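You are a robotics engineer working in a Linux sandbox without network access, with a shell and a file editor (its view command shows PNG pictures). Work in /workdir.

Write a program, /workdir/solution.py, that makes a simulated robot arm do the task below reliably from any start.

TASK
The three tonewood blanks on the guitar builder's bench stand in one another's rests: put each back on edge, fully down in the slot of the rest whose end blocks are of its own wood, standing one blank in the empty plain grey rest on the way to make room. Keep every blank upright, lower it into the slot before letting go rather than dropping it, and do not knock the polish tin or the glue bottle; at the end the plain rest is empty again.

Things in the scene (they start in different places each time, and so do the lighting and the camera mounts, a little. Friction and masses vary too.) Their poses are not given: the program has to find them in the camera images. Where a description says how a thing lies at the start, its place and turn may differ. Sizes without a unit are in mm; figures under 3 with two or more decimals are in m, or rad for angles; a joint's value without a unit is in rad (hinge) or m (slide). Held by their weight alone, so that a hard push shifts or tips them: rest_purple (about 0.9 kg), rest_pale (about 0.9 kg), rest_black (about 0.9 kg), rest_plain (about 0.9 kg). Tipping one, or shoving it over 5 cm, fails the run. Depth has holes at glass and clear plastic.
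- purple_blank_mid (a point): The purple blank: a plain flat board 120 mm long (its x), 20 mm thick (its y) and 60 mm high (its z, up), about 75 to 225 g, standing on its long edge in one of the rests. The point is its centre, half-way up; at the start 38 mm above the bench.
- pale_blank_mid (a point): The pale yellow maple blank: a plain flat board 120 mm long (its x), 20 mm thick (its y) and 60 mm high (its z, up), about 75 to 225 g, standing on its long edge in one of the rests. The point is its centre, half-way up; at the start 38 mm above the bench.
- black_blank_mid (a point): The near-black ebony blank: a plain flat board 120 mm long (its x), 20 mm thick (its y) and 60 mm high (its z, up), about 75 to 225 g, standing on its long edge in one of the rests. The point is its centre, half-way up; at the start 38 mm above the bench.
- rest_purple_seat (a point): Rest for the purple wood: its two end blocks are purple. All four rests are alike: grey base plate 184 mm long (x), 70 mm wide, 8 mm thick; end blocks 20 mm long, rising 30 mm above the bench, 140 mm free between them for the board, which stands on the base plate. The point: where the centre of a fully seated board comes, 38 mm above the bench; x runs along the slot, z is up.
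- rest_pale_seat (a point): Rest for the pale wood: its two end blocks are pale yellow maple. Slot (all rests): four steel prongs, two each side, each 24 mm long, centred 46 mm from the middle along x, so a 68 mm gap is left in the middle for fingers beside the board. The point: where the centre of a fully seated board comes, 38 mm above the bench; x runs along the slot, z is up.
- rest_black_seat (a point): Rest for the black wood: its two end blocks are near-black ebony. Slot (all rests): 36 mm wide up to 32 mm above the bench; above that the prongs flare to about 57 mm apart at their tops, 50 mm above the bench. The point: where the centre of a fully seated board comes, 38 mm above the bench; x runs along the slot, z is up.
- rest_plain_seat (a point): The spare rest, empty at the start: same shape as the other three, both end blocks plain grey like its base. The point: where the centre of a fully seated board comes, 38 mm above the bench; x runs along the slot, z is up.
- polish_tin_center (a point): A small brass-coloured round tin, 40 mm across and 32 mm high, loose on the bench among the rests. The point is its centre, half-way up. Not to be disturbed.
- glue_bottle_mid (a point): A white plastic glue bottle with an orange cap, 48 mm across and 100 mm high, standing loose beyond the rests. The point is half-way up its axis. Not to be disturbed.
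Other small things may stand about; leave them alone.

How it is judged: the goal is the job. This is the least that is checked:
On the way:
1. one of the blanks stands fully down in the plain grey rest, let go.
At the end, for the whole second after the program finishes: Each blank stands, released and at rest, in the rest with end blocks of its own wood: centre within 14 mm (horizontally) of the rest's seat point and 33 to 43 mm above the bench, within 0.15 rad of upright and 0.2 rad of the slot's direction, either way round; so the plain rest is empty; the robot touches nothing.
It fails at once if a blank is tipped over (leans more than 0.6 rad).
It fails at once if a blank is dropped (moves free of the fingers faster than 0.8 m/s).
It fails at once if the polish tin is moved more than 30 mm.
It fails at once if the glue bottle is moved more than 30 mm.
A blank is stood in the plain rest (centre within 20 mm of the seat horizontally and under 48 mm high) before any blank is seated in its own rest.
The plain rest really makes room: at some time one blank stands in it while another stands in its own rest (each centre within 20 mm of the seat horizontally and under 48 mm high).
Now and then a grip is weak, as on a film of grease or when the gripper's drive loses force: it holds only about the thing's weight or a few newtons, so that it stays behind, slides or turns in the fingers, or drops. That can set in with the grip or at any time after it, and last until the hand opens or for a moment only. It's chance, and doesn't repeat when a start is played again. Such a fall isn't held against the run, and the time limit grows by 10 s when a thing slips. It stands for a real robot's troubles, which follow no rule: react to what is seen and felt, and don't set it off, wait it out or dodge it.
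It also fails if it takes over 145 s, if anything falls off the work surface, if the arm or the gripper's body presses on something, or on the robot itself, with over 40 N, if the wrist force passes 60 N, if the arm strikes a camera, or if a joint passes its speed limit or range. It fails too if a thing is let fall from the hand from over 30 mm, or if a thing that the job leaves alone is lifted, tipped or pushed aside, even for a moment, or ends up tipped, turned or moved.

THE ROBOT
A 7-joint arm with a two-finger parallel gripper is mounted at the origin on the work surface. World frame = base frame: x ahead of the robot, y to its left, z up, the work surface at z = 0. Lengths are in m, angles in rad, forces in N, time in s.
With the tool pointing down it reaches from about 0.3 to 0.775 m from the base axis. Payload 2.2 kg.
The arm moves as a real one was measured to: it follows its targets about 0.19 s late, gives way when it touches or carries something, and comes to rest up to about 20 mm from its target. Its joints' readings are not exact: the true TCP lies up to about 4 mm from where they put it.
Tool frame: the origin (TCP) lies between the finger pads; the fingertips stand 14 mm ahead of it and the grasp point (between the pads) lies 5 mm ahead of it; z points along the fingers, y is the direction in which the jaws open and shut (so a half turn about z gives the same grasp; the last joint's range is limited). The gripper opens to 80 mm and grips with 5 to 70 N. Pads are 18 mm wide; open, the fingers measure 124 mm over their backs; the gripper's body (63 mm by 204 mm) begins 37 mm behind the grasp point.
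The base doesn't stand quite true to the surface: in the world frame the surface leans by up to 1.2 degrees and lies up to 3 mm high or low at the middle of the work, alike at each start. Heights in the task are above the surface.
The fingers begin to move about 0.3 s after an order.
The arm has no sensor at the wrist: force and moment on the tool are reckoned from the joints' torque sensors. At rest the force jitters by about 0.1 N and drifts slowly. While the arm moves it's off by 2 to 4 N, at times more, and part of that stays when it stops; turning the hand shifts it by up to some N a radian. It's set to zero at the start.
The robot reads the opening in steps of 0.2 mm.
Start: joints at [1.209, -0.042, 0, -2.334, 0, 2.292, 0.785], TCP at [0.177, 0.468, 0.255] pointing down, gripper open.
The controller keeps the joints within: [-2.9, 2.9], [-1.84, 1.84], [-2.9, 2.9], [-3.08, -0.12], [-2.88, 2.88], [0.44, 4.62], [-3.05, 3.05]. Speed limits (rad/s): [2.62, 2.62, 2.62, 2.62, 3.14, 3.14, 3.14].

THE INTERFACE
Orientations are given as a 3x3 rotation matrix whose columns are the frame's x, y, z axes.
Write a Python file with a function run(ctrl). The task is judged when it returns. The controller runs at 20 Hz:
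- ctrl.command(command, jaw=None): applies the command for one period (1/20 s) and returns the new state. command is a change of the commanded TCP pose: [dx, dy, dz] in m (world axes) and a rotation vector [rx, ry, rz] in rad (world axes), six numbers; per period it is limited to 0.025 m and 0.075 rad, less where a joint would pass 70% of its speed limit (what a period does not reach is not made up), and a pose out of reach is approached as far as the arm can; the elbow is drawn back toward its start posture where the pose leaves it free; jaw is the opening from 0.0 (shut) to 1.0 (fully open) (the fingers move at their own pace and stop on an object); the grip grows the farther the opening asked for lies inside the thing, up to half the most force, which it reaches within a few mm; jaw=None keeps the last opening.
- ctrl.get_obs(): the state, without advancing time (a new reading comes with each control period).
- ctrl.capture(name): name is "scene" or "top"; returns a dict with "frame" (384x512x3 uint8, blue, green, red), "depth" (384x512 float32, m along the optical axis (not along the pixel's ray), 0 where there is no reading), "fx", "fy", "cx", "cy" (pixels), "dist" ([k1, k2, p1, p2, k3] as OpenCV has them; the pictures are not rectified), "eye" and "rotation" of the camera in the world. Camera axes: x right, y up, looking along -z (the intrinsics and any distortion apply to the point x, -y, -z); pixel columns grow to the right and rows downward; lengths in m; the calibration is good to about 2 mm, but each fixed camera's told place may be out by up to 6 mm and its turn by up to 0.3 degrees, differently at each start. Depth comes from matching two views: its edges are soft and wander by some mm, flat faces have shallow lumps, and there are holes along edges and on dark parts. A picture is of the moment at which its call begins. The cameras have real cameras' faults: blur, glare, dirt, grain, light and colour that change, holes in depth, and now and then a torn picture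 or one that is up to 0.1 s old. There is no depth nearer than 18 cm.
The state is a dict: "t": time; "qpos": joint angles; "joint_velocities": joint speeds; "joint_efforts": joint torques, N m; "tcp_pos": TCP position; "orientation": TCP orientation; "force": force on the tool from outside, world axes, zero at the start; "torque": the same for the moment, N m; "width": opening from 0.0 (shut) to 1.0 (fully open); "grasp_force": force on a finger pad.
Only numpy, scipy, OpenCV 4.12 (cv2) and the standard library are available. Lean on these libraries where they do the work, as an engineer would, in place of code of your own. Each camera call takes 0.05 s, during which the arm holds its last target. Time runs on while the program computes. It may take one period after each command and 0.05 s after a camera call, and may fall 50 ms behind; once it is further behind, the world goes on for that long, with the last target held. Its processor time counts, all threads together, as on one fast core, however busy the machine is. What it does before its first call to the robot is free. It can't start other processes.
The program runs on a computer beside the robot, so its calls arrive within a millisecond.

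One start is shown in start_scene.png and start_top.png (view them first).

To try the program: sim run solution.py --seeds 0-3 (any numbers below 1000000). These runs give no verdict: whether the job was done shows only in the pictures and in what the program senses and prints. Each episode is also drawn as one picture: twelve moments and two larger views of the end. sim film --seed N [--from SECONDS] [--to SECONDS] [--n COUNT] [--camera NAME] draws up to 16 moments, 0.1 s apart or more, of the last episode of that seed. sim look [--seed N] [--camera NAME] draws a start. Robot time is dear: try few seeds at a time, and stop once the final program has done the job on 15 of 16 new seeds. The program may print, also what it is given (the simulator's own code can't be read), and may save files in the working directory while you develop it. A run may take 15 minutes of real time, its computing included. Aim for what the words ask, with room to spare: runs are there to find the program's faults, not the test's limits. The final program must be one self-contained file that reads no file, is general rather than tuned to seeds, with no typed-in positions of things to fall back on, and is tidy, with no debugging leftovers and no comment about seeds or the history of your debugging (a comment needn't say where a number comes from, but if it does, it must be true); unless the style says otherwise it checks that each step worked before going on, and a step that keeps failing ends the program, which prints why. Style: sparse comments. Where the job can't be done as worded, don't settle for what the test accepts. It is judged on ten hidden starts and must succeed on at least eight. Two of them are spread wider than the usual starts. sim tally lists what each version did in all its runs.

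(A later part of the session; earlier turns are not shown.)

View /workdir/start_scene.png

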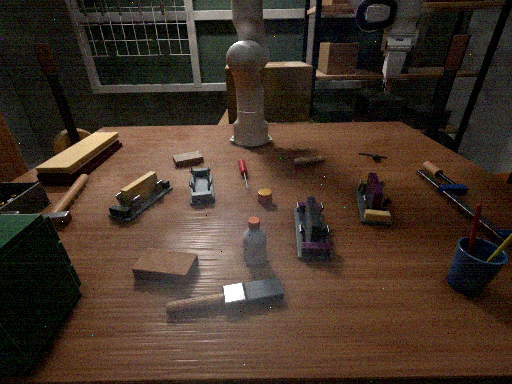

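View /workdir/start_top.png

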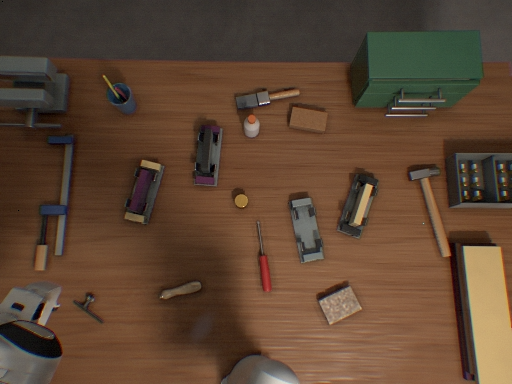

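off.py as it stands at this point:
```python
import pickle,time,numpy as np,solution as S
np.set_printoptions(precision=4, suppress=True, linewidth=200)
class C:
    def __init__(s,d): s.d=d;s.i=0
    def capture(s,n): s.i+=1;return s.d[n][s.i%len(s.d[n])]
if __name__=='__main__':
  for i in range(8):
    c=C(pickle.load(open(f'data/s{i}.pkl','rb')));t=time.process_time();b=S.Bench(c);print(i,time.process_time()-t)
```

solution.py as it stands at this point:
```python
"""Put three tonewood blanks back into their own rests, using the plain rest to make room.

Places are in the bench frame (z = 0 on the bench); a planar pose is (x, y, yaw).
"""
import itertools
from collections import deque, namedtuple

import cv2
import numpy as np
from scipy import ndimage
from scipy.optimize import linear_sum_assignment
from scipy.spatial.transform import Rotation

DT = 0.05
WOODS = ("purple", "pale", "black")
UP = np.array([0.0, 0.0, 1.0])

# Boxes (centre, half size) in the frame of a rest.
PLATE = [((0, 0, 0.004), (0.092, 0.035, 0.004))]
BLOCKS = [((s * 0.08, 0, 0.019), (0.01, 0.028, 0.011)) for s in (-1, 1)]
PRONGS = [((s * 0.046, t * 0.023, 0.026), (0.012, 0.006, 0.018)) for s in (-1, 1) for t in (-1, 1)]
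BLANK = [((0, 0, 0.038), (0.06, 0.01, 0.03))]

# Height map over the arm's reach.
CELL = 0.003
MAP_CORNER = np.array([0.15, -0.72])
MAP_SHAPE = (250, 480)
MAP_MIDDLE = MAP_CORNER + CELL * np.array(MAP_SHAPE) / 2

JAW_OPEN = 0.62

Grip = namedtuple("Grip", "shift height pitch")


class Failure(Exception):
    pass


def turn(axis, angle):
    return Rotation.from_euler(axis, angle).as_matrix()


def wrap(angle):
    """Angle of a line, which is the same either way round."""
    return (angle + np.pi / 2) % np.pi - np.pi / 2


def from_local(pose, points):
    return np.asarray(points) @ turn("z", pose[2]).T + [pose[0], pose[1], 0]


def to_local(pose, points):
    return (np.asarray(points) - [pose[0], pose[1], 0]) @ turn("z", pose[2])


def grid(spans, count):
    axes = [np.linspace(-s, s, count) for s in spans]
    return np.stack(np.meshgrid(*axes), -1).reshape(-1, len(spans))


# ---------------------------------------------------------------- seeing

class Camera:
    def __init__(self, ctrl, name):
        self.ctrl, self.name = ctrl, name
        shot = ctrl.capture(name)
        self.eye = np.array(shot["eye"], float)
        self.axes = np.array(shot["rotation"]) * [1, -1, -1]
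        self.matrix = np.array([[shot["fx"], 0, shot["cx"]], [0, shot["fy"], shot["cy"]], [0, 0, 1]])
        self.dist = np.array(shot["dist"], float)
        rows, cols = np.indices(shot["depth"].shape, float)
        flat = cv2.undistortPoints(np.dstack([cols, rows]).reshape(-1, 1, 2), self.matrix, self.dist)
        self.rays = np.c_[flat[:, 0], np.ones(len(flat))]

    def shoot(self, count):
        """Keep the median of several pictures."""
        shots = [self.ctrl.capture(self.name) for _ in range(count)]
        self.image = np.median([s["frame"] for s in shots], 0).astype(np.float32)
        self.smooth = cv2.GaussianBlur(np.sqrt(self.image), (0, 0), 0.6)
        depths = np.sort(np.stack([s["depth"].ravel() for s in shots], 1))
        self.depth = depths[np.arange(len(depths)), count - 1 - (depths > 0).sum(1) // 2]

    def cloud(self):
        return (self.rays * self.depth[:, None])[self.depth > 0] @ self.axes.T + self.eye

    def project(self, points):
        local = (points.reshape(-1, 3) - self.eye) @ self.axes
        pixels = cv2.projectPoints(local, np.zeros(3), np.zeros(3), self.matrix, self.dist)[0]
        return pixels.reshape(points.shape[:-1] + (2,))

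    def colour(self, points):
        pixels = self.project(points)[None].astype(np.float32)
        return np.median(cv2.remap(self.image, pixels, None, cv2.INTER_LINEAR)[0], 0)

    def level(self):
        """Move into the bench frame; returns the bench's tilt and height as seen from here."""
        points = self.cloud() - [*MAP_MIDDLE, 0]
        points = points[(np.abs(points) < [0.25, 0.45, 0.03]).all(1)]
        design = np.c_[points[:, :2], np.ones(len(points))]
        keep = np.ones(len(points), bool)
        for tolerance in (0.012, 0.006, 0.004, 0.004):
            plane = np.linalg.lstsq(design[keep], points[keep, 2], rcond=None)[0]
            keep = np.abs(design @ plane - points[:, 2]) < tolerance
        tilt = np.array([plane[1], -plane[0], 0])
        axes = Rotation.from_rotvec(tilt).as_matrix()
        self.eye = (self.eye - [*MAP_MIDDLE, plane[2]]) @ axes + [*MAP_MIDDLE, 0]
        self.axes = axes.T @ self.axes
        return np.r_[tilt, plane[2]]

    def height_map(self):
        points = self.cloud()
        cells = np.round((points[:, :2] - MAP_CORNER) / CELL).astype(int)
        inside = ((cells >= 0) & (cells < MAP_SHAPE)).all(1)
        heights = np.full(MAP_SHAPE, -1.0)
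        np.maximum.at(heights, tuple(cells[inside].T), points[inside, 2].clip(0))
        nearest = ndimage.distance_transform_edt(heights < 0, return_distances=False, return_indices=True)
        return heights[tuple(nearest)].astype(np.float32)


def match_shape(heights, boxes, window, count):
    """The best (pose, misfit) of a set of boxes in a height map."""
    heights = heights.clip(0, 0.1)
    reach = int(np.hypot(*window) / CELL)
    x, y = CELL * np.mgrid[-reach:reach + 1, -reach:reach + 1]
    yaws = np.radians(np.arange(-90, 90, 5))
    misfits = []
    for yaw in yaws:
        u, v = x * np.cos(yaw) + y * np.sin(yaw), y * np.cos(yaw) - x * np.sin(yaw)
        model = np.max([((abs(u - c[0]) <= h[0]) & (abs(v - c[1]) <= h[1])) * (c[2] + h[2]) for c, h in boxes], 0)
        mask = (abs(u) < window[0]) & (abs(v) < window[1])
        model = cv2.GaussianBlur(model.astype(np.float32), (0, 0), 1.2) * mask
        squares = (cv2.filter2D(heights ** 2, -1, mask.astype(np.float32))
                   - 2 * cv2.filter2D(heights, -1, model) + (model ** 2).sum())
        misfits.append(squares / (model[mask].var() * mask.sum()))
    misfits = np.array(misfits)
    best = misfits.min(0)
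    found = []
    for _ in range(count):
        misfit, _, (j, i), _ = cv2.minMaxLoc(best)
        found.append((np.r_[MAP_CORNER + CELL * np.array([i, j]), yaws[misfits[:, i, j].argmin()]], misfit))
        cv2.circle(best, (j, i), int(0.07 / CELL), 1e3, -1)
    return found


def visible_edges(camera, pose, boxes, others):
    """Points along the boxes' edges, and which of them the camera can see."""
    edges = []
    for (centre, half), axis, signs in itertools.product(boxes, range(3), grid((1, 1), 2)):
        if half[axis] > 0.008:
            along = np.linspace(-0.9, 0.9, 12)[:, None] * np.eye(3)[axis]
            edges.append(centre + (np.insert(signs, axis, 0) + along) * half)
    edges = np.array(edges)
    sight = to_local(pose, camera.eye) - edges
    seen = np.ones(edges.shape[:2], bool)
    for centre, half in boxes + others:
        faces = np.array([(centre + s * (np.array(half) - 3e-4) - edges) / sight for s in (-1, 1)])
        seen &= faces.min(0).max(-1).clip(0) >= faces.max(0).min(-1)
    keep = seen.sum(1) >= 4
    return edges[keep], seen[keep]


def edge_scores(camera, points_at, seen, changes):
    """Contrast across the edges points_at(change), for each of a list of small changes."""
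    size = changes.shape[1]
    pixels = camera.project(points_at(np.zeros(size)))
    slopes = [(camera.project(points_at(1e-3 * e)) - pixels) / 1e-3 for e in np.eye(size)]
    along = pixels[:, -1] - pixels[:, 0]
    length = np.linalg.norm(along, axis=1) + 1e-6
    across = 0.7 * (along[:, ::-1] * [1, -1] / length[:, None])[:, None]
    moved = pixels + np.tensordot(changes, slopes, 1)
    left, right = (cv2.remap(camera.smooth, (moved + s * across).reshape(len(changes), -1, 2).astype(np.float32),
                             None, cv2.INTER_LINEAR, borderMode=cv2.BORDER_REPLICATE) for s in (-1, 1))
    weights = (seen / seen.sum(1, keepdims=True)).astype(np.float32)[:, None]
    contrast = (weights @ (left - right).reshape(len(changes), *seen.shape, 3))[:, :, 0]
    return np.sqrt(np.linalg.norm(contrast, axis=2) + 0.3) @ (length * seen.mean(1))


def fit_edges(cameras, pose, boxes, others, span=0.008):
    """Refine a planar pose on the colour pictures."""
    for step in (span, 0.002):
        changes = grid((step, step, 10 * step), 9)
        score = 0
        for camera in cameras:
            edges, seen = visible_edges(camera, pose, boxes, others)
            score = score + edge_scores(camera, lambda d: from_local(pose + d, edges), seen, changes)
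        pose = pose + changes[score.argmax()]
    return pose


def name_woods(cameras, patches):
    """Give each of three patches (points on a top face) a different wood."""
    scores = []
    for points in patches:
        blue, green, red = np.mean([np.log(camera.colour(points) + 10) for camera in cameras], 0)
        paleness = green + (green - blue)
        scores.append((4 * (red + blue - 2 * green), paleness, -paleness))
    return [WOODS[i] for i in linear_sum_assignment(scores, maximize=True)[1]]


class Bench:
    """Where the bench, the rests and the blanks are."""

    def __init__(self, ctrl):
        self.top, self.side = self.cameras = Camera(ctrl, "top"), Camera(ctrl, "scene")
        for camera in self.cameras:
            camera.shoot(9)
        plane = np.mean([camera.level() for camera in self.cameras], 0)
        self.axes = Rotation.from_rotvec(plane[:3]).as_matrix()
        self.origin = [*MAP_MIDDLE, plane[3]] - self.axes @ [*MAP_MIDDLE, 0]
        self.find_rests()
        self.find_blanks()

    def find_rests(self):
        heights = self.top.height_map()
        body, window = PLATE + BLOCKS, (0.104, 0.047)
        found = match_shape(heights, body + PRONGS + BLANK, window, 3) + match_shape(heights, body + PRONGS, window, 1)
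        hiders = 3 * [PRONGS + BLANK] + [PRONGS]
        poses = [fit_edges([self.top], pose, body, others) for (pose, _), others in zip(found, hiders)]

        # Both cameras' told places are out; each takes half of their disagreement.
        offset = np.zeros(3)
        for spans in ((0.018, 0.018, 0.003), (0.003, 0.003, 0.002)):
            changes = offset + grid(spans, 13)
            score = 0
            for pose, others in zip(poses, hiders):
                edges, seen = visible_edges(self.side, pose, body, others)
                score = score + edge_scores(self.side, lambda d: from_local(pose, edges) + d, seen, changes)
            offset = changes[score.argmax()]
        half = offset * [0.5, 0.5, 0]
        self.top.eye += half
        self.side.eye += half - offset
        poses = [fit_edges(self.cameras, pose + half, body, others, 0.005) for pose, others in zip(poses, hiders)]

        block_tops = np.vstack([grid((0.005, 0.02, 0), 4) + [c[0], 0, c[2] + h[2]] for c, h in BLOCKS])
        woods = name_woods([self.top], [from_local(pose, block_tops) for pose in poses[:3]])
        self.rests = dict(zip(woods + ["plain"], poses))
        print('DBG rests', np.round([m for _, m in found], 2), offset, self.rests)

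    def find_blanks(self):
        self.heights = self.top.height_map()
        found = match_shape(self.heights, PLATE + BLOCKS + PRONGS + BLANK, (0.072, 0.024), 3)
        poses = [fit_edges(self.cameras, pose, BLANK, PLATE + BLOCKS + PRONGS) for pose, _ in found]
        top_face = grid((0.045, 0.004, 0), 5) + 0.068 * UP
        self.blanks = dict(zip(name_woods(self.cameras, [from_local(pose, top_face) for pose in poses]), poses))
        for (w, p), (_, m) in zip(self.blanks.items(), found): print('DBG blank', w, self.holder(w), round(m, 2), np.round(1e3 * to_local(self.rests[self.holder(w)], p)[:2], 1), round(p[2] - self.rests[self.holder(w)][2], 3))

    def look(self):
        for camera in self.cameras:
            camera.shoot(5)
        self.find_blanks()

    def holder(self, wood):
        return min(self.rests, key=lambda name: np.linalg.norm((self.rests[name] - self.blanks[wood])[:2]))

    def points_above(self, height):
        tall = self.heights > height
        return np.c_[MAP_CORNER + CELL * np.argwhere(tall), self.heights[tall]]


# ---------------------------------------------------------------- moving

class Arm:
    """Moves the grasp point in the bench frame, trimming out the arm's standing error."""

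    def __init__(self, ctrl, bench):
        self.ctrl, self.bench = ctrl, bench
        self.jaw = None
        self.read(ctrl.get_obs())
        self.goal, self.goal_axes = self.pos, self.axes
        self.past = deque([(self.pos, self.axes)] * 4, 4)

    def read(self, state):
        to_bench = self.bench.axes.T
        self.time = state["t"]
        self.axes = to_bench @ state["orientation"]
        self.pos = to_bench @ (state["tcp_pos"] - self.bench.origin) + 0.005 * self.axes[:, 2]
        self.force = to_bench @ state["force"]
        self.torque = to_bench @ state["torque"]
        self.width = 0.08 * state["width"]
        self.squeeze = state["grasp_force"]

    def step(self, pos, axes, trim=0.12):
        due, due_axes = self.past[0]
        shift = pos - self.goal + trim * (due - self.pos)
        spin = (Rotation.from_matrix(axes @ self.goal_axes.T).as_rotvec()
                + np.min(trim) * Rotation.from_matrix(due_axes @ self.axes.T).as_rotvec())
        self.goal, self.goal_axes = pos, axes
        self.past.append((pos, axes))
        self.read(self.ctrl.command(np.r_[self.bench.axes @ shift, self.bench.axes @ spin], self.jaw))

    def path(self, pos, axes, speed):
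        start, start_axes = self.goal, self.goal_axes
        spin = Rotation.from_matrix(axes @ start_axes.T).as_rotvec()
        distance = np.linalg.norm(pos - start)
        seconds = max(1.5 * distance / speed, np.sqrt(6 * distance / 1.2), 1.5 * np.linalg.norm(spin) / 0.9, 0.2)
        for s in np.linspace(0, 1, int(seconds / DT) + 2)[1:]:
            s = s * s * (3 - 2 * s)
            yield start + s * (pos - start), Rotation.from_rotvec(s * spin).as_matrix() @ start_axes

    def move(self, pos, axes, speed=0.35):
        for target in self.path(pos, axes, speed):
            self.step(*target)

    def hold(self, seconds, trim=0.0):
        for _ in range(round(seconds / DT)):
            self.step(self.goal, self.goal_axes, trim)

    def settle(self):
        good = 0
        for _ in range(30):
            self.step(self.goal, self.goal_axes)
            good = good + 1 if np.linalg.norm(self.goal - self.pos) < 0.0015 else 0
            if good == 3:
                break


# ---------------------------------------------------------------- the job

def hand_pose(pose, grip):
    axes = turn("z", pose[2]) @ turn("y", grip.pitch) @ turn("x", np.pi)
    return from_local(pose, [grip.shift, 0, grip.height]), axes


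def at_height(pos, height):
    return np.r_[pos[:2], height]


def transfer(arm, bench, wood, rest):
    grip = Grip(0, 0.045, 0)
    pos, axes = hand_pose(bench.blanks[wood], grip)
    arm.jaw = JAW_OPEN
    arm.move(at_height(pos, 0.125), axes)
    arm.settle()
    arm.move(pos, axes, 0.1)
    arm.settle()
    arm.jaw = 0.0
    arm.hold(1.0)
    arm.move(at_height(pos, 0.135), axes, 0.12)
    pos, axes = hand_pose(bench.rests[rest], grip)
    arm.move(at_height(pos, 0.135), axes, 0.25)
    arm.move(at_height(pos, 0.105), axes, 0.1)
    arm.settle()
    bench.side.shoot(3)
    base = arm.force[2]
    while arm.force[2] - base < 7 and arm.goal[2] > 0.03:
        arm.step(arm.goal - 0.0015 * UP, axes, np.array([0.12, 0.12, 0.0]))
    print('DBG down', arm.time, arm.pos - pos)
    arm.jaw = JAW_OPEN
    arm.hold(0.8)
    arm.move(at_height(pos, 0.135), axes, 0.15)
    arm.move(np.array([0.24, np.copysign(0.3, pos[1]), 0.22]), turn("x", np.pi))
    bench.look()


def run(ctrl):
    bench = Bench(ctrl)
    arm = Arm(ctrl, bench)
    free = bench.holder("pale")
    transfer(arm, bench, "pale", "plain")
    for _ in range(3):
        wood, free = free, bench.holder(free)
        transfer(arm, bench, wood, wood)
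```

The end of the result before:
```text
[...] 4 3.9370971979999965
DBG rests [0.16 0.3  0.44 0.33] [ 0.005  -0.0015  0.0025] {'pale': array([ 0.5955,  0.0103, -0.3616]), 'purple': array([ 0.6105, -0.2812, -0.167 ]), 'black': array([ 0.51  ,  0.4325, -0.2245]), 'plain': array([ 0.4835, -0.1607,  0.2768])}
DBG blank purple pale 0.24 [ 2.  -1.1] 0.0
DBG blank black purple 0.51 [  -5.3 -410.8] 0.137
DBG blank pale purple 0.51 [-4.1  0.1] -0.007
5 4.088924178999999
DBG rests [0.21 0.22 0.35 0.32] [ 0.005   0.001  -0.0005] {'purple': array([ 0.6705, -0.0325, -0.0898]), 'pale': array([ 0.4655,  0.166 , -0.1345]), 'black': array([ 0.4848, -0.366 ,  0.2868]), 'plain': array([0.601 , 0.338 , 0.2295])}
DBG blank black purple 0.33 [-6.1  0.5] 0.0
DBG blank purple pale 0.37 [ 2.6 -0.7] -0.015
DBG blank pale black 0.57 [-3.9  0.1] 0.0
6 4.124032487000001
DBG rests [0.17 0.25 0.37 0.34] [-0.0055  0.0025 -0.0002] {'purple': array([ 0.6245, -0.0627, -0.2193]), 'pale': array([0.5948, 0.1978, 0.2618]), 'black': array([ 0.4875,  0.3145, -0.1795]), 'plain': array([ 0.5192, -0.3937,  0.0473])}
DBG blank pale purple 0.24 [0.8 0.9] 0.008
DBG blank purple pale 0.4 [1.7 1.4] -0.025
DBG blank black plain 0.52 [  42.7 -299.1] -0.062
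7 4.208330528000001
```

```bash
cd /workdir; python3 - <<'E'
s=open('solution.py').read()
a=s.index("        offset = np.zeros(3)");b=s.index("        poses = [fit_edges(self.cameras, pose + half")
s=s[:a]+'''        offset = np.zeros(2)
        for span in (0.02, 0.003):
            changes = offset + grid((span, span), 17)
            score = 0
            for pose, others in zip(poses, hiders):
                edges, seen = visible_edges(self.side, pose, body, others)
                score = score + edge_scores(self.side, lambda d: from_local(pose + [*d, 0], edges), seen, changes)
            offset = changes[score.argmax()]
        half = np.r_[offset / 2, 0]
        self.top.eye += half
        self.side.eye -= half
'''+s[b:]
s=s.replace('''        found = match_shape(self.heights, PLATE + BLOCKS + PRONGS + BLANK, (0.072, 0.024), 3)
''','''        labels, count = ndimage.label(self.heights > 0.053)
        found = []
        for label in range(1, count + 1):
            points = MAP_CORNER + CELL * np.argwhere(labels == label)
            middle = points.mean(0)
            if len(points) > 60 and min(np.linalg.norm(r[:2] - middle) for r in self.rests.values()) < 0.04:
                axis = np.linalg.svd(points - middle, full_matrices=False)[2][0]
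                found.append((np.r_[middle, wrap(np.arctan2(axis[1], axis[0]))], len(points)))
''')
open('solution.py','w').write(s)
E
python3 off.py | cut -c1-70; cat solution.py wrap.txt > dev.py; time sim run dev.py --seeds 0
```

```text
DBG rests [0.18 0.28 0.29 0.27] [-0.0067 -0.0029] {'purple': array([ 0
DBG blank pale black 274 [2.6 1.7] -0.007
DBG blank black purple 230 [7.6 1. ] 0.011
DBG blank purple pale 273 [-4.2 -0.1] -0.016
0 2.741765987
DBG rests [0.18 0.18 0.28 0.47] [ 0.009  -0.0096] {'pale': array([ 0.5
DBG blank black purple 250 [ 1.9 -2.2] -0.016
DBG blank purple pale 222 [-3.7 -0.2] -0.004
DBG blank pale black 238 [1.9 0.9] 0.011
1 2.692749774
DBG rests [0.14 0.15 0.23 0.36] [-0.0079  0.0014] {'pale': array([ 0.4
DBG blank pale black 241 [ 5.2 -0.5] 0.01
DBG blank purple pale 194 [-0.6  0.7] 0.001
DBG blank black purple 227 [ 0.9 -0.2] 0.0
2 2.6207533740000004
DBG rests [0.14 0.17 0.21 0.28] [-0.0015  0.0032] {'pale': array([ 0.4
DBG blank pale black 255 [ 0.9 -0.1] -0.004
DBG blank purple pale 182 [ 0.9 -0.3] 0.007
DBG blank black purple 189 [1.6 0. ] 0.003
3 2.649922803999999
DBG rests [0.21 0.31 0.39 0.3 ] [0.0032 0.0014] {'pale': array([ 0.626
DBG blank pale black 310 [2.1 0.1] -0.002
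DBG blank purple pale 230 [-4.2  0.1] 0.012
DBG blank black purple 309 [ 3.5 -0.1] 0.003
4 2.6061031779999997
DBG rests [0.16 0.3  0.44 0.33] [ 0.0036 -0.0021] {'pale': array([ 0.5
DBG blank pale black 328 [ 7.2 -0.3] 0.006
DBG blank black purple 273 [-4.  -0.2] -0.01
DBG blank purple pale 198 [ 1.3 -1.2] -0.006
5 2.727833456999999
DBG rests [0.21 0.22 0.35 0.32] [0.0054 0.0011] {'purple': array([ 0.6
DBG blank purple pale 244 [ 2.9 -1. ] -0.011
DBG blank pale black 287 [-5.8 -0.5] -0.001
DBG blank black purple 211 [-5.8  0.9] 0.003
6 2.7736894270000008
DBG rests [0.17 0.25 0.37 0.34] [-0.0054  0.0025] {'purple': array([ 0
DBG blank pale black 299 [ 5.3 -0.7] -0.008
DBG blank purple pale 257 [1.8 1.7] -0.031
DBG blank black purple 221 [1.6 0.9] 0.013
7 2.8112480659999974
seed 0: stopped at 79.63 s: the program stopped with an error, or used up its computing time (79.63 s, 1.48 s of it while the program computed)
  peaks (forces smoothed over 0.04 s; joint_speed as a share of its limit): {'wrist_N': 7.74, 'joint_speed': 0.43}
  printed:
    Traceback (most recent call last):
      File "/workdir/dev.py", line 390, in run
        pickle.dump((s.log, s.shots), open(n, 'wb')); print(n)
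        ~~~~~~~~~~~^^^^^^^^^^^^^^^^^^^^^^^^^^^^^^^^^
    OSError: [Errno 27] File too large
    DBG rests [0.18 0.28 0.3  0.26] [-0.0067 -0.0029] {'purple': array([ 0.5026,  0.0251, -0.3913]), 'black': array([ 0.4606, -0.3467, -0.3888]), 'pale': array([0.6166, 0.2001, 0.1745]), 'plain': array([ 0.4691, -0.1952, -0.2618])}
    DBG blank pale black 265 [2.9 1.8] -0.009
    DBG blank black purple 240 [7.7 0.9] 0.012
    DBG blank purple pale 272 [-4.2  0. ] -0.014
    DBG down 17.9667 [ 0.0018 -0.0008 -0.0001]
    DBG blank pale plain 257 [0.9 0. ] 0.016
    DBG blank black purple 238 [7.3 0.9] 0.011
    DBG blank purple pale 246 [-4.  -0.3] -0.012
    DBG down 36.7333 [ 0.0009 -0.0006  0.0015]
    DBG blank black black 281 [0.3 4.1] 0.056
    DBG blank pale plain 255 [ 1.2 -0.4] 0.015
    DBG blank purple pale 266 [-3.8 -0.3] -0.01
    DBG down 55.3 [ 0.0008 -0.0001 -0.0013]
    DBG blank black black 290 [0.3 4.1] 0.062
    DBG blank pale plain 258 [ 0.9 -0.2] 0.017
    DBG blank purple purple 240 [-1.4  0.2] 0.025
    DBG down 75.475 [0.0007 0.0003 0.0003]
    DBG blank black black 289 [0.4 4.4] 0.06
    DBG blank purple purple 245 [-1.2 -0.1] 0.036
    DBG blank pale pale 255 [ 2.3 -0.7] -0.012
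seed 0 drawn, picture: /workdir/pics/film_9_0.png
1 run

real	1m12.259s
user	0m0.023s
sys	0m0.008s
```

View /workdir/pics/film_9_0.png

```bash
cd /workdir; ls -la data; df -h . | tail -1
```

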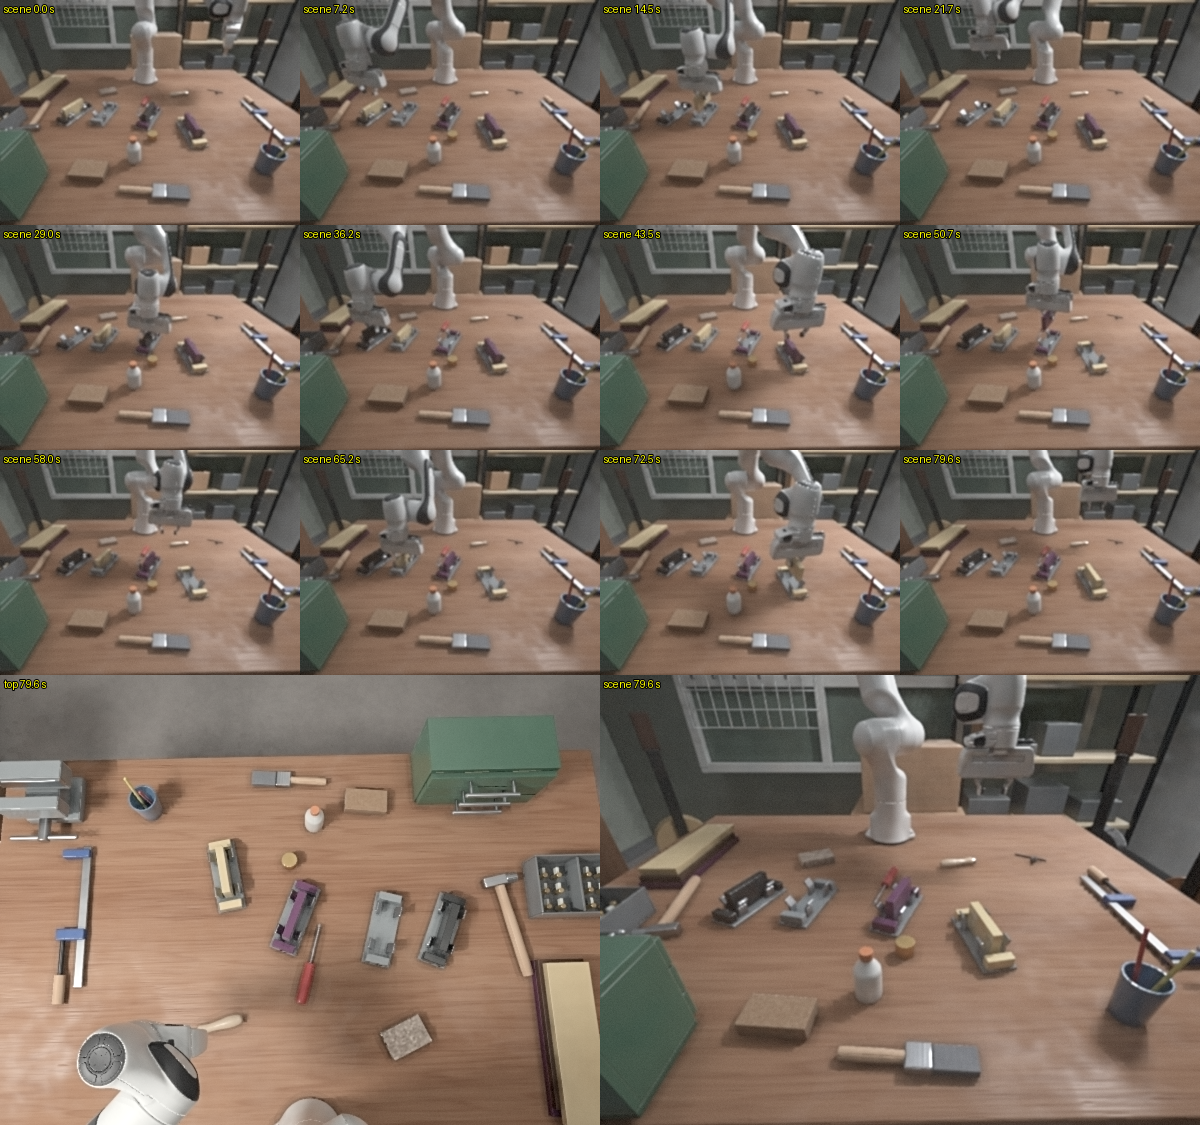

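```text
total 216136
drwxr-xr-x 2 agent agent     4096 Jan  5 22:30 .
drwxr-xr-x 4 agent agent     4096 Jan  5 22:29 ..
-rw-r--r-- 1 agent agent 67108864 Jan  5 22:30 r_28765_88223.pkl
-rw-r--r-- 1 agent agent 19273830 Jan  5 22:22 s0.pkl
-rw-r--r-- 1 agent agent 19273830 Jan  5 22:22 s1.pkl
-rw-r--r-- 1 agent agent 19273830 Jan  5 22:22 s2.pkl
-rw-r--r-- 1 agent agent 19273830 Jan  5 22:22 s3.pkl
-rw-r--r-- 1 agent agent 19273830 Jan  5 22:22 s4.pkl
-rw-r--r-- 1 agent agent 19273830 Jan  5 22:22 s5.pkl
-rw-r--r-- 1 agent agent 19273830 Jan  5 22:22 s6.pkl
-rw-r--r-- 1 agent agent 19273830 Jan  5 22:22 s7.pkl
/dev/vda        252G  2.0G   80G   3% /
```

```bash
cd /workdir; python3 -c "import matplotlib; print('mpl')"; python3 - <<'E'
import pickle
u=pickle._Unpickler(open('data/r_28765_88223.pkl','rb'))
try:u.load()
except Exception as e: pass
pickle.dump((u.memo[0],[]),open('data/r0.pkl','wb'))
E
rm data/r_28765*; cat > plot.py <<'E'
import pickle,sys,numpy as np,cv2
from scipy.spatial.transform import Rotation as R
L=pickle.load(open(sys.argv[1],'rb'))[0];a,b=map(float,sys.argv[2:4])
L=[l for l in L if a<=l['t']<=b];g=lambda k:np.array([l[k] for l in L]);t=g('t')
rows=[('pos',g('pos')),('z',np.c_[g('pos')[:,2],g('goal')[:,2]]),('err mm',np.clip(1e3*(g('pos')-np.roll(g('goal'),3,0)),-15,15)),('rot err',R.from_matrix(g('axes')@np.roll(g('gaxes'),3,0).transpose(0,2,1)).as_rotvec().clip(-.08,.08)),('force',g('force')),('torque',g('torque')),('width,grip',np.c_[g('width')*80,g('grasp_force')])]
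out=[]
for n,y in rows:
    im=np.full((200,1800,3),255,np.uint8);lo,hi=y.min(),y.max();X=lambda t:(t-a)/(b-a)*1740+60
    for s in np.arange(np.ceil(a),b,1 if b-a<50 else 5): cv2.line(im,(int(X(s)),0),(int(X(s)),200),(225,)*3);cv2.putText(im,'%d'%s,(int(X(s)),198),0,.35,0)
    for v in np.linspace(lo,hi,5): Y=int(185-(v-lo)/(hi-lo)*170);cv2.line(im,(60,Y),(1800,Y),(225,)*3);cv2.putText(im,'%.3f'%v,(0,Y),0,.4,0)
    for k in range(y.shape[1]): cv2.polylines(im,[np.c_[X(t),185-(y[:,k]-lo)/(hi-lo)*170].astype(np.int32)],False,[(0,0,255),(0,150,0),(255,0,0)][k],1,cv2.LINE_AA)
    cv2.putText(im,n,(70,12),0,.5,0);out.append(im)
cv2.imwrite('pics/p.png',np.vstack(out))
E
python3 plot.py data/r0.pkl 2 42
```

View /workdir/pics/p.png

```text
Traceback (most recent call last):
  File "<string>", line 1, in <module>
    import matplotlib; print('mpl')
    ^^^^^^^^^^^^^^^^^
ModuleNotFoundError: No module named 'matplotlib'
```

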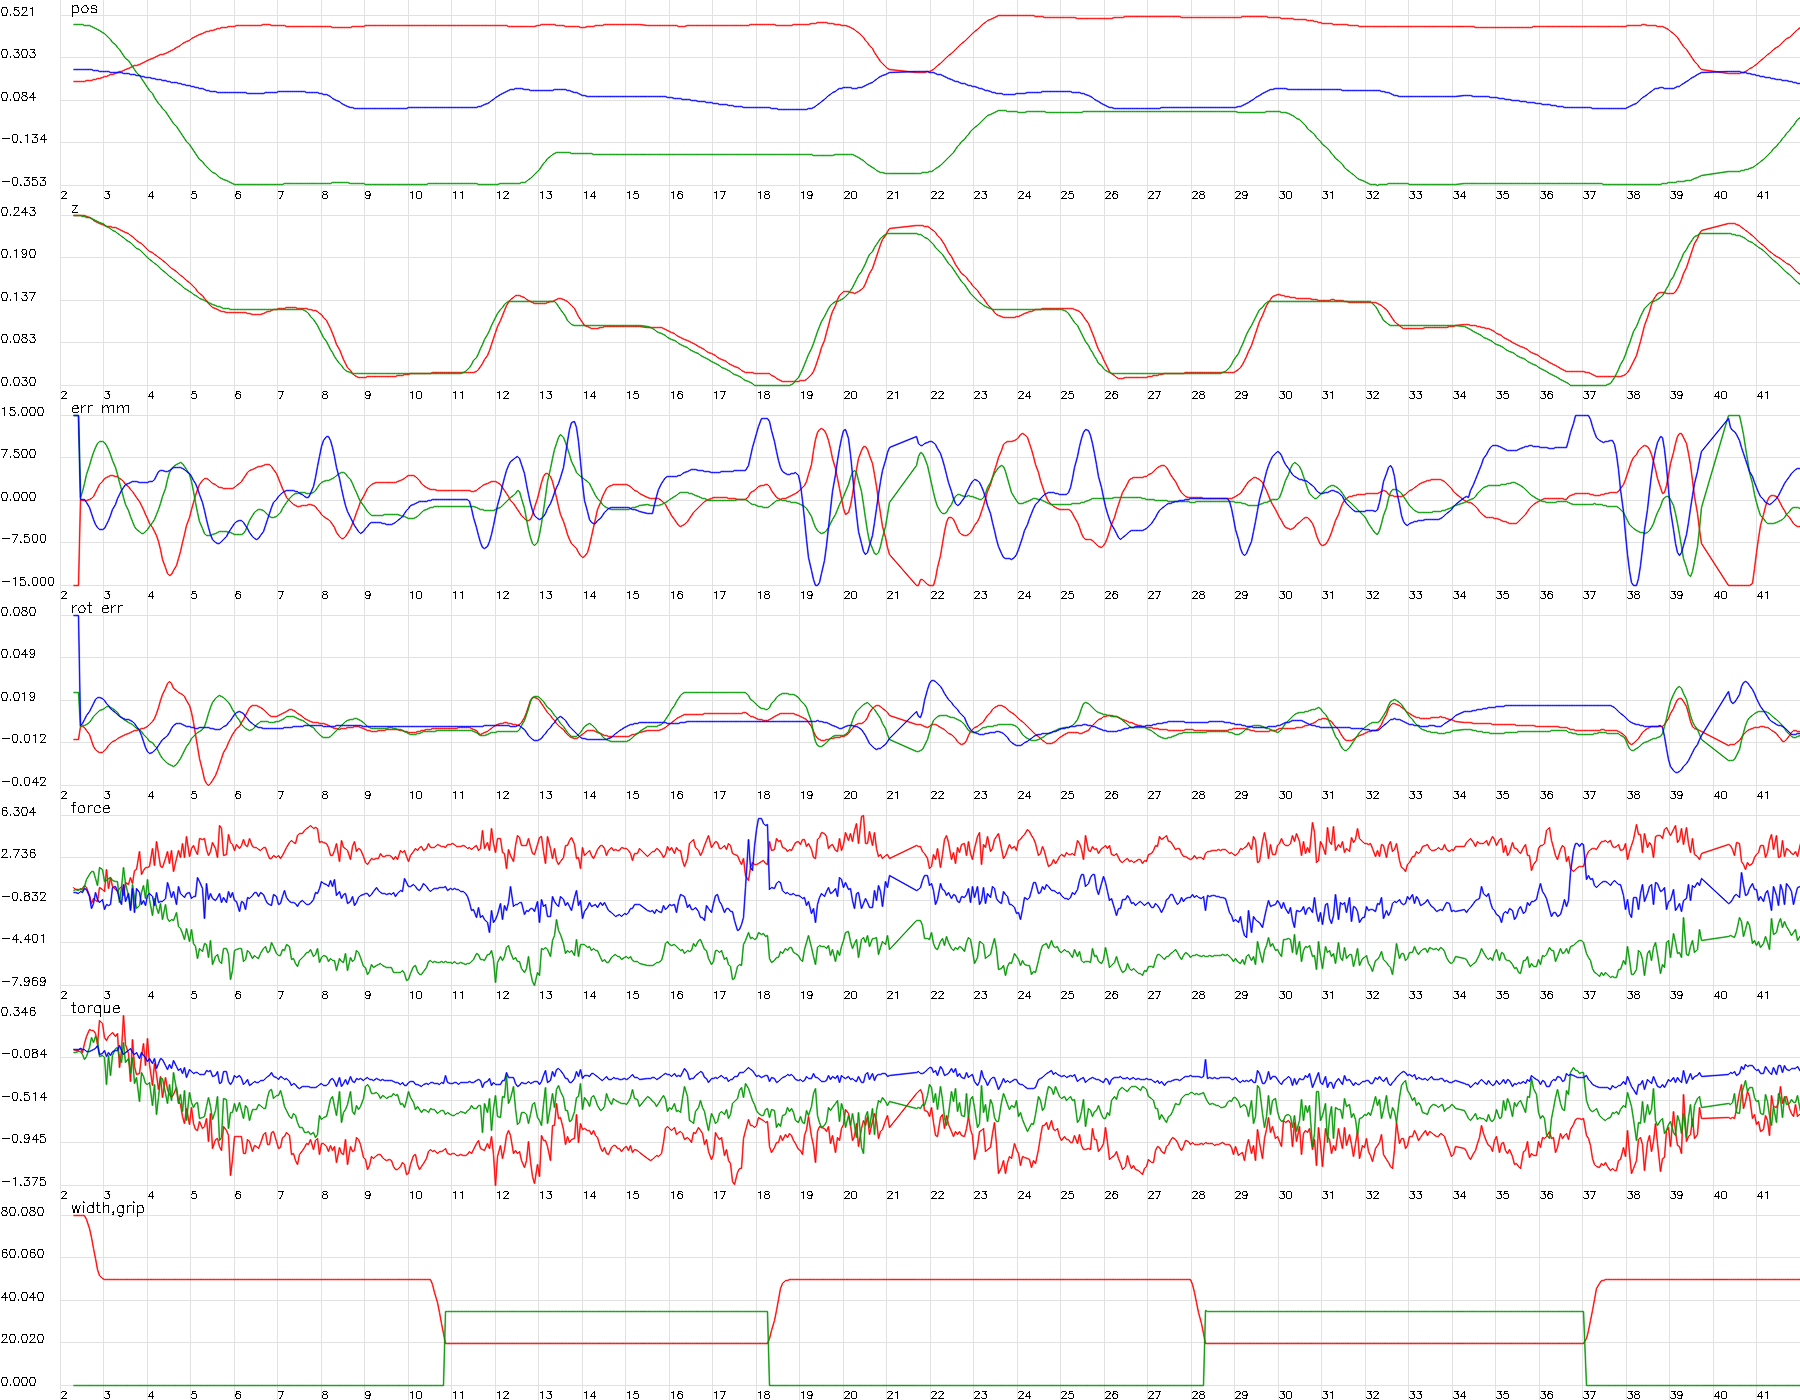

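```bash
cd /workdir; cat > idn.py <<'E'
import pickle,numpy as np,cv2
from scipy.spatial.transform import Rotation as R
np.set_printoptions(precision=4,suppress=True,linewidth=200)
L=pickle.load(open('data/r0.pkl','rb'))[0];g=lambda k:np.array([l[k] for l in L])
DH=[(0,.333,0),(0,0,-1),(0,.316,1),(.0825,0,1),(-.0825,.384,-1),(0,0,1),(.088,0,1)]
def fk(q):
    p=np.zeros(3);M=np.eye(3);P=[];Z=[]
    for (a,d,al),t in zip(DH,q):
        p=p+M[:,0]*a;M=M@R.from_euler('XZ',[al*np.pi/2,t]).as_matrix();p=p+M[:,2]*d;P.append(p);Z.append(M[:,2])
    p=p+M[:,2]*.2104
    return p,M@R.from_euler('z',-np.pi/4).as_matrix(),np.r_[np.cross(Z,p-np.array(P)).T,np.array(Z).T]
if __name__=='__main__':
  q=g('qpos');v=g('joint_velocities');t=g('t')
  for i in(0,200,500):print(fk(q[i])[0]-L[i]['tcp_pos'],R.from_matrix(fk(q[i])[1].T@L[i]['orientation']).as_rotvec())
  q0=np.array([1.209,-.042,0,-2.334,0,2.292,.785]);p,M,_=fk(q0);p=p-(fk(q[0])[0]-L[0]['tcp_pos']);print(p)
  E=[];J=[]
  for l in L:
    p=p+l['cmd'][:3];M=R.from_rotvec(l['cmd'][3:]).as_matrix()@M
    E.append(np.r_[p-l['tcp_pos'],R.from_matrix(M@l['orientation'].T).as_rotvec()]);J.append(fk(l['qpos'])[2])
  E=np.array(E);J=np.array(J);print(abs(g('cmd')).max(0))
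  a=np.gradient(v,t,axis=0)
  A=np.concatenate([J*v[:,None],J*np.tanh(v/.01)[:,None],J*a[:,None],np.tile(np.eye(6),(len(L),1,1))],2)
  k=(abs(v)>.02).sum(1)>=6
  x=np.linalg.lstsq(A[k].reshape(-1,27),E[k].ravel(),rcond=None)[0];print(k.sum(),x[:21].reshape(3,7),x[21:]);print((A[k]@x-E[k]).std(0),(A@x-E).std(0))
  print(q.min(0),q.max(0))
E
python3 idn.py
```

```text
[-0.     -0.     -0.0048] [0. 0. 0.]
[ 0.0001  0.0001 -0.0048] [0. 0. 0.]
[ 0.0001  0.0001 -0.0048] [ 0. -0.  0.]
[0.177  0.4677 0.255 ]
[0.0176 0.0162 0.0088 0.0053 0.0038 0.0385]
356 [[ 0.1732  0.2385  0.1997  0.2289  0.1726  0.2026  0.1722]
 [-0.0004  0.0062 -0.0016  0.0019  0.012   0.0145  0.0172]
 [ 0.0083  0.0264  0.0108  0.0219  0.002   0.0184  0.0078]] [-0.0024  0.0011  0.0032  0.0016 -0.0056 -0.002 ]
[0.0048 0.0058 0.0052 0.0083 0.0065 0.0052] [0.0058 0.0038 0.005  0.0072 0.01   0.009 ]
[-0.8154 -0.5328 -0.6951 -2.9667 -0.3194  2.2925 -0.1345] [ 1.2089  0.7074  0.3552 -1.8124  0.328   2.7995  1.5911]
```

```bash
cd /workdir; cat >> idn.py <<'E'
  from scipy.ndimage import gaussian_filter1d as G
  for sc in(.0005,.002,.005,.01):
    z=np.zeros(7);Z=[]
    for dq in np.diff(q,axis=0,prepend=q[:1]): z=z+(np.sign(dq)-z)*(1-np.exp(-abs(dq)/sc));Z.append(z)
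    A=np.concatenate([J*v[:,None],J*np.array(Z)[:,None],J*a[:,None]],2)
    A2=A-G(A,25,axis=0);E2=E-G(E,25,axis=0)
    x=np.linalg.lstsq(A2.reshape(-1,21),E2.ravel(),rcond=None)[0];print(sc,x.reshape(3,7),(A2@x-E2).std(0))
    if sc==.002: print(np.c_[t,g('pos'),1e3*(E-A@x)][::25].round(2))
E
python3 idn.py | tail -n +11
```

```text
0.0005 [[ 0.1521  0.2188  0.1773  0.2022  0.173   0.238   0.1792]
 [ 0.0032 -0.0022 -0.0001 -0.0014  0.0034  0.0018  0.0066]
 [ 0.0103  0.0227  0.0094  0.0198  0.0046  0.017   0.0095]] [0.0045 0.0028 0.004  0.0063 0.0072 0.006 ]
0.002 [[ 0.1526  0.221   0.1787  0.2051  0.1761  0.2425  0.1804]
 [ 0.0031 -0.0027 -0.0006 -0.002   0.0026  0.0009  0.0059]
 [ 0.0108  0.0231  0.0099  0.0202  0.0051  0.0173  0.0101]] [0.0045 0.0028 0.004  0.0064 0.0073 0.0061]
[[  2.32   0.18   0.47   0.24  -0.38   0.96   5.04  10.04  -3.38   0.48]
 [  3.57   0.25   0.29   0.22 -10.19  -4.1    1.68  19.8  -18.75 -21.7 ]
 [  4.82   0.37  -0.1    0.17   4.79  -2.97  -2.26 -21.97 -11.07  -3.31]
 [  6.07   0.47  -0.35   0.12   3.59   0.33   3.08  17.84   6.61 -22.65]
 [  7.32   0.46  -0.35   0.13  -3.67   5.07  10.51  -5.37 -14.66  -8.03]
 [  8.57   0.46  -0.34   0.06   5.04  -2.65   3.72  -4.82  -9.4   -9.88]
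 [  9.82   0.47  -0.35   0.04  -1.71   4.61  11.22   0.52  -5.09  -6.51]
 [ 11.07   0.47  -0.35   0.05  -3.85   5.97  11.77   2.23  -2.05  -7.18]
 [ 12.32   0.46  -0.35   0.13  -5.23   6.66   8.85   0.42   6.38  -5.77]
 [ 13.57   0.47  -0.18   0.14  -4.08  -2.73   5.12 -11.83  -7.44  -5.24]
 [ 14.82   0.47  -0.2    0.1    0.62  -4.28   5.47   4.92   8.82   0.88]
 [ 16.22   0.46  -0.19   0.09   6.18  -3.61   2.87  -4.5  -18.84  -0.78]
 [ 17.47   0.47  -0.2    0.05   5.34  -3.84   2.79  -3.88 -14.53  -1.42]
 [ 18.72   0.47  -0.2    0.03   4.57  -3.96   1.02  -4.08 -14.41  -2.43]
 [ 19.97   0.47  -0.2    0.15  -8.33  -0.79  10.7    9.05  -1.5    2.14]
 [ 21.78   0.23  -0.29   0.23   5.81   6.07   0.86  -4.15   0.57  -7.06]
 [ 23.03   0.44  -0.06   0.15   5.43   4.48  -1.24  -0.74 -12.72   5.65]
 [ 24.28   0.52   0.02   0.12  -8.27  -1.35  10.82  -6.43   6.66   4.05]
 [ 25.53   0.5    0.02   0.12  -0.91  -0.13   0.99   2.54   0.53   3.93]
 [ 26.78   0.51   0.02   0.04   1.23  -1.19   8.95  -4.08 -14.61   6.01]
 [ 28.03   0.51   0.02   0.05  -6.19  -1.58  11.33   1.23  -1.47   0.53]
 [ 29.28   0.51   0.02   0.07 -11.52   0.95   9.46   7.69  -6.25   1.78]
 [ 30.53   0.5   -0.03   0.14  -3.58  -0.27   4.41   9.41 -11.01  -4.26]
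 [ 31.78   0.47  -0.31   0.13   5.39  -3.42   7.37  10.44 -10.17  -0.65]
 [ 33.03   0.46  -0.35   0.1    1.89   1.99   7.74  -0.74 -19.18   4.03]
 [ 34.43   0.46  -0.35   0.11  -0.24   2.56  10.79 -12.99 -15.27 -15.7 ]
 [ 35.68   0.46  -0.34   0.08   7.07  -2.18   3.79  -9.65 -12.25  -9.18]
 [ 36.93   0.46  -0.35   0.05   7.1   -1.35  -4.22  -8.52 -13.35  -5.33]
 [ 38.18   0.47  -0.35   0.06  -6.51   5.84   7.39  -5.36  -0.    -6.81]
 [ 39.43   0.33  -0.33   0.19  -9.03  22.44 -11.58  13.04  14.86  10.14]
 [ 41.25   0.32  -0.2    0.2    3.7    5.22   2.36   6.45  -5.86   0.1 ]
 [ 42.5    0.55   0.12   0.14   5.35   5.27   2.73 -15.01  -8.08  -0.92]
 [ 43.75   0.62   0.2    0.12  -8.42  -3.03  10.85  -3.91   7.08   3.84]
 [ 45.     0.61   0.2    0.12  -0.45  -0.17   1.64   7.21  -4.74   3.46]
 [ 46.25   0.62   0.2    0.04   3.81   0.81   5.28   6.27  -5.95   1.38]
 [ 47.5    0.62   0.2    0.04  -5.17  -1.62  12.26   0.45   8.85   2.23]
 [ 48.75   0.62   0.2    0.06 -11.61  -3.75   9.86   3.04   9.33   1.45]
 [ 50.     0.59   0.15   0.13 -15.79   0.09  10.85  11.85   2.69 -19.95]
 [ 51.25   0.49   0.03   0.11   6.37   2.11   6.92  12.47 -16.74  -1.43]
 [ 52.5    0.51   0.03   0.1   -0.53   1.16  13.15   3.31   3.03  10.97]
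 [ 53.9    0.5    0.02   0.08   5.38   2.05   3.21   2.33 -11.82  11.14]
 [ 55.15   0.5    0.02   0.05   6.83   2.97   4.11   4.8  -17.34   8.28]
 [ 56.4    0.51   0.02   0.04   1.41   2.55  12.61   3.34 -17.39  -2.32]
 [ 57.65   0.48   0.04   0.14 -13.09   3.53  11.39  -9.83 -14.2   -1.69]
 [ 58.9    0.24   0.29   0.22   1.22   4.33  11.08   5.25   2.69  -8.59]
 [ 60.72   0.34   0.08   0.18   0.11  -4.57   0.82 -16.14  13.54  -9.91]
 [ 61.98   0.48  -0.2    0.11   4.31   1.13   3.38  17.81   0.9    6.87]
 [ 63.22   0.47  -0.19   0.13  -4.98   4.43  10.24  -0.62  -7.56 -17.81]
 [ 64.47   0.46  -0.19   0.05   5.56   0.86   2.77   7.78 -15.05 -15.94]
 [ 65.72   0.47  -0.2    0.04  -2.69   4.52  11.17  -2.    -7.78  -2.62]
 [ 66.97   0.47  -0.2    0.05  -4.37   4.7   11.08   0.7   -4.47  -6.87]
 [ 68.22   0.47  -0.19   0.13  -5.43   3.25   9.33  -6.91   0.72  -7.16]
 [ 69.47   0.52  -0.05   0.14   2.04   4.24   4.59  -6.17  13.97   1.1 ]
 [ 70.72   0.61   0.19   0.13   6.14  -0.5    7.38 -16.47  -1.73 -11.17]
 [ 71.97   0.62   0.2    0.1   -3.22  -0.32   8.41   7.99 -14.92  -9.26]
 [ 73.38   0.61   0.2    0.1   -0.69  -0.37   5.34  10.2  -13.74   3.15]
 [ 74.62   0.62   0.2    0.07   7.23   2.7    4.48  11.7  -15.72   1.92]
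 [ 75.88   0.62   0.2    0.04   6.9    2.07   3.21   9.55 -14.45   2.84]
 [ 77.12   0.63   0.2    0.1   -9.61  -3.58   2.83   9.34  -2.     3.13]
 [ 78.38   0.44   0.26   0.18 -11.16 -14.04  -6.3   10.7  -17.76 -11.17]]
0.005 [[ 0.1529  0.222   0.1798  0.2069  0.1778  0.2449  0.1809]
 [ 0.003  -0.0028 -0.0009 -0.0025  0.0022  0.0004  0.0057]
 [ 0.0112  0.0232  0.0102  0.0201  0.0054  0.0173  0.0105]] [0.0045 0.0028 0.0039 0.0065 0.0074 0.0061]
0.01 [[ 0.153   0.2226  0.1804  0.2086  0.1786  0.2461  0.1808]
 [ 0.0029 -0.0028 -0.0011 -0.0031  0.002   0.      0.0058]
 [ 0.0116  0.0232  0.0102  0.0201  0.0057  0.0172  0.0109]] [0.0044 0.0028 0.0039 0.0065 0.0074 0.0062]
```

```bash
cd /workdir; cat >> idn.py <<'E'
  eq=np.array([np.linalg.pinv(j)@e for j,e in zip(J,E)])
  print('XX');k=(t>22.8)&(t<30.5);print(np.c_[t,1e3*(q-q[k][20])[:,[1,3,5]],1e3*eq[:,[1,3,5]],1e3*(eq-.19*v)[:,[1,3,5]]][k][::2].round(1))
E
python3 idn.py | sed -n '/XX/,$p'
```

```text
XX
[[  22.8 -391.4 -360.8  -20.7  138.1  105.8   35.2   38.4   28.6    6.8]
 [  22.9 -336.2 -315.6   -9.   147.3  118.2   29.9   36.8   24.5   12.7]
 [  23.  -276.6 -263.4   -2.3  147.8  123.9   22.7   32.3   19.7   14.3]
 [  23.1 -215.3 -207.4   -0.   138.   121.9   14.9   22.2   14.9   13.8]
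 [  23.2 -155.6 -151.3   -0.   118.3  111.6    7.3    8.1    7.6    7.8]
 [  23.3 -101.1  -99.3   -0.    90.3   93.    -0.    -5.6    1.4   -0.1]
 [  23.4  -55.7  -55.3    0.    55.6   65.8   -5.7  -19.8   -8.    -5.8]
 [  23.5  -22.6  -22.9   -0.    17.9   32.7   -8.8  -31.6  -15.6   -8.7]
 [  23.6   -4.3   -5.1    0.    -9.6    8.7  -10.8  -30.3  -11.3  -11.6]
 [  23.7    0.1   -0.3    0.   -25.3   -4.5  -12.7  -24.6   -4.9  -13.2]
 [  23.8    0.     0.     0.   -37.1  -14.   -14.5  -37.1  -14.3  -14.6]
 [  23.9   -0.9    0.     0.   -48.1  -23.2  -16.4  -44.3  -23.2  -16.2]
 [  24.    -4.1    0.    -0.   -56.5  -32.2  -18.3  -48.1  -32.7  -19.1]
 [  24.1   -9.6   -1.     0.   -61.7  -40.1  -20.5  -48.3  -34.8  -20.5]
 [  24.2  -17.8   -5.9   -0.   -62.9  -43.5  -22.8  -44.9  -29.7  -23.2]
 [  24.3  -27.7  -14.1    0.   -60.5  -42.2  -25.3  -41.6  -24.7  -25.7]
 [  24.4  -37.6  -23.3   -0.3  -55.9  -37.9  -27.4  -37.5  -20.2  -26.1]
 [  24.5  -46.2  -31.7   -1.7  -50.3  -32.3  -28.2  -35.5  -18.2  -25.4]
 [  24.6  -52.6  -38.    -3.4  -44.9  -27.   -28.2  -34.8  -17.4  -25.4]
 [  24.7  -56.6  -42.1   -4.8  -40.5  -22.6  -27.9  -35.2  -16.6  -25.5]
 [  24.8  -58.3  -44.1   -5.9  -37.6  -19.4  -27.7  -36.   -17.4  -26.2]
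 [  24.9  -58.5  -44.5   -6.7  -36.   -17.5  -27.5  -35.8  -18.3  -26. ]
 [  25.   -58.5  -44.5   -7.2  -33.6  -15.9  -26.4  -33.   -16.   -26.1]
 [  25.1  -58.5  -44.5   -7.3  -24.9  -14.3  -19.4  -24.5  -14.7  -19.8]
 [  25.2  -58.5  -44.8   -7.3   -9.9  -12.3   -6.3   -9.8  -10.8   -6.4]
 [  25.3  -58.3  -46.8   -7.3   10.9   -8.4   12.8    8.    -4.4   12.6]
 [  25.4  -54.1  -48.6   -7.3   33.9   -3.7   38.    18.6   -2.5   38.6]
 [  25.5  -41.8  -48.7   -2.7   54.     0.4   64.2   21.8    0.6   38.3]
 [  25.6  -19.9  -48.7   19.    67.9    6.6   75.9   17.9    6.    21.7]
 [  25.7    9.9  -48.7   51.8   74.1   15.2   74.4   12.3   15.4    6.8]
 [  25.8   43.7  -48.6   88.5   73.2   25.5   63.3    7.5   24.6   -4.5]
 [  25.9   78.2  -45.6  121.6   65.7   33.6   48.7    0.4   22.7   -7.3]
 [  26.   110.7  -37.1  146.6   52.1   35.2   34.9   -5.5   14.4   -4.2]
 [  26.1  138.4  -25.4  163.3   33.8   30.4   22.7  -12.6    7.3   -1.5]
 [  26.2  158.9  -13.4  172.8   13.1   21.2   12.4  -18.7    0.4    0.6]
 [  26.3  170.8   -3.7  175.7   -1.7   11.6    8.1  -16.    -3.6    7.3]
 [  26.4  174.2    2.   175.8   -9.7    4.     6.8   -8.9   -2.7    7.2]
 [  26.5  174.2    5.1  175.8  -14.7   -2.1    5.6  -14.4   -7.2    5.3]
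 [  26.6  174.2    6.8  175.8  -19.7   -7.4    4.3  -19.8   -9.8    4.5]
 [  26.7  174.2    7.1  175.8  -24.9  -11.8    3.1  -25.   -11.8    2.7]
 [  26.8  174.2    7.1  175.8  -30.   -15.9    1.9  -29.6  -15.7    1.5]
 [  26.9  173.8    7.1  175.8  -34.8  -20.     0.7  -33.4  -20.     0.2]
 [  27.   172.6    7.1  175.8  -38.5  -24.    -0.6  -35.2  -23.8   -0.8]
 [  27.1  170.5    7.1  175.8  -41.1  -28.    -1.9  -36.4  -28.5   -2. ]
 [  27.2  168.3    7.1  175.8  -42.9  -31.9   -3.2  -38.9  -32.    -3.3]
 [  27.3  166.1    6.7  175.8  -44.4  -35.5   -4.5  -40.2  -33.3   -4.6]
 [  27.4  163.7    4.6  175.8  -45.1  -37.3   -5.9  -40.8  -31.4   -6.3]
 [  27.5  160.9    1.1  175.8  -44.9  -36.9   -7.2  -39.6  -29.5   -7.5]
 [  27.6  158.2   -3.   175.8  -44.   -35.2   -8.6  -38.6  -28.1   -8.4]
 [  27.7  155.6   -6.7  175.8  -42.2  -32.3   -9.3  -37.8  -26.5   -9.5]
 [  27.8  153.6   -9.5  175.8  -40.3  -29.5   -9.3  -37.3  -25.4   -9.2]
 [  27.9  152.4  -11.   175.8  -39.1  -28.    -9.4  -37.4  -26.4  -10.2]
 [  28.   151.9  -11.5  175.8  -38.6  -27.5   -9.4  -38.4  -27.    -9.8]
 [  28.1  151.7  -11.6  175.8  -38.5  -27.4   -9.3  -38.6  -27.7   -9.2]
 [  28.2  151.7  -11.6  175.8  -38.5  -27.4   -9.3  -38.5  -27.5   -9.5]
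 [  28.3  151.7  -11.6  175.8  -38.6  -27.4   -9.3  -39.   -26.6   -9.2]
 [  28.4  151.7  -11.6  175.8  -38.6  -27.4   -9.3  -38.9  -27.5   -9.7]
 [  28.5  151.7  -11.6  175.8  -38.6  -27.4   -9.3  -38.6  -27.2   -9.4]
 [  28.6  151.7  -11.6  175.8  -38.6  -27.4   -9.3  -38.3  -27.7   -9.4]
 [  28.7  151.6  -11.6  175.8  -39.8  -27.5  -10.9  -39.7  -27.3  -10.7]
 [  28.8  151.6  -11.6  175.8  -49.7  -29.6  -19.7  -49.8  -29.9  -19.8]
 [  28.9  151.1  -12.   175.8  -67.6  -33.5  -34.9  -65.   -32.7  -34.4]
 [  29.   147.2  -13.1  174.9  -89.8  -38.   -55.5  -77.   -36.   -46.6]
 [  29.1  135.5  -13.8  163.2 -110.8  -43.6  -71.7  -79.3  -42.5  -37.7]
 [  29.2  114.1  -14.1  139.6 -125.7  -49.   -79.7  -76.3  -48.4  -26.5]
 [  29.3   83.8  -15.1  108.1 -131.8  -52.4  -80.8  -67.6  -49.4  -15.6]
 [  29.4   47.3  -17.6   73.  -129.1  -52.8  -76.4  -55.8  -46.6   -8.7]
 [  29.5    8.4  -21.7   38.2 -118.5  -50.   -68.3  -44.7  -40.8   -5.2]
 [  29.6  -28.9  -27.2    7.1 -102.1  -44.8  -57.7  -34.5  -33.    -3.8]
 [  29.7  -61.3  -33.4  -17.8  -81.7  -38.1  -45.2  -26.1  -25.1   -4.8]
 [  29.8  -86.   -39.7  -34.8  -58.6  -30.9  -31.2  -19.3  -19.5   -8. ]
 [  29.9 -101.3  -45.7  -42.6  -39.7  -24.9  -20.4  -20.   -13.7  -14.5]
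 [  30.  -106.5  -50.5  -43.2  -30.8  -21.4  -16.   -29.4  -14.3  -16.3]
 [  30.1 -106.5  -54.5  -43.2  -27.6  -19.9  -11.4  -27.1  -11.2  -11.8]
 [  30.2 -106.5  -58.6  -43.2  -25.5  -18.9   -6.4  -25.1  -11.2   -6.8]
 [  30.3 -106.5  -61.8  -43.2  -23.6  -18.5   -1.3  -23.7  -13.7   -0.9]
 [  30.4 -106.5  -64.2  -43.2  -21.2  -17.6    3.5  -21.5  -12.9    3.2]]
```

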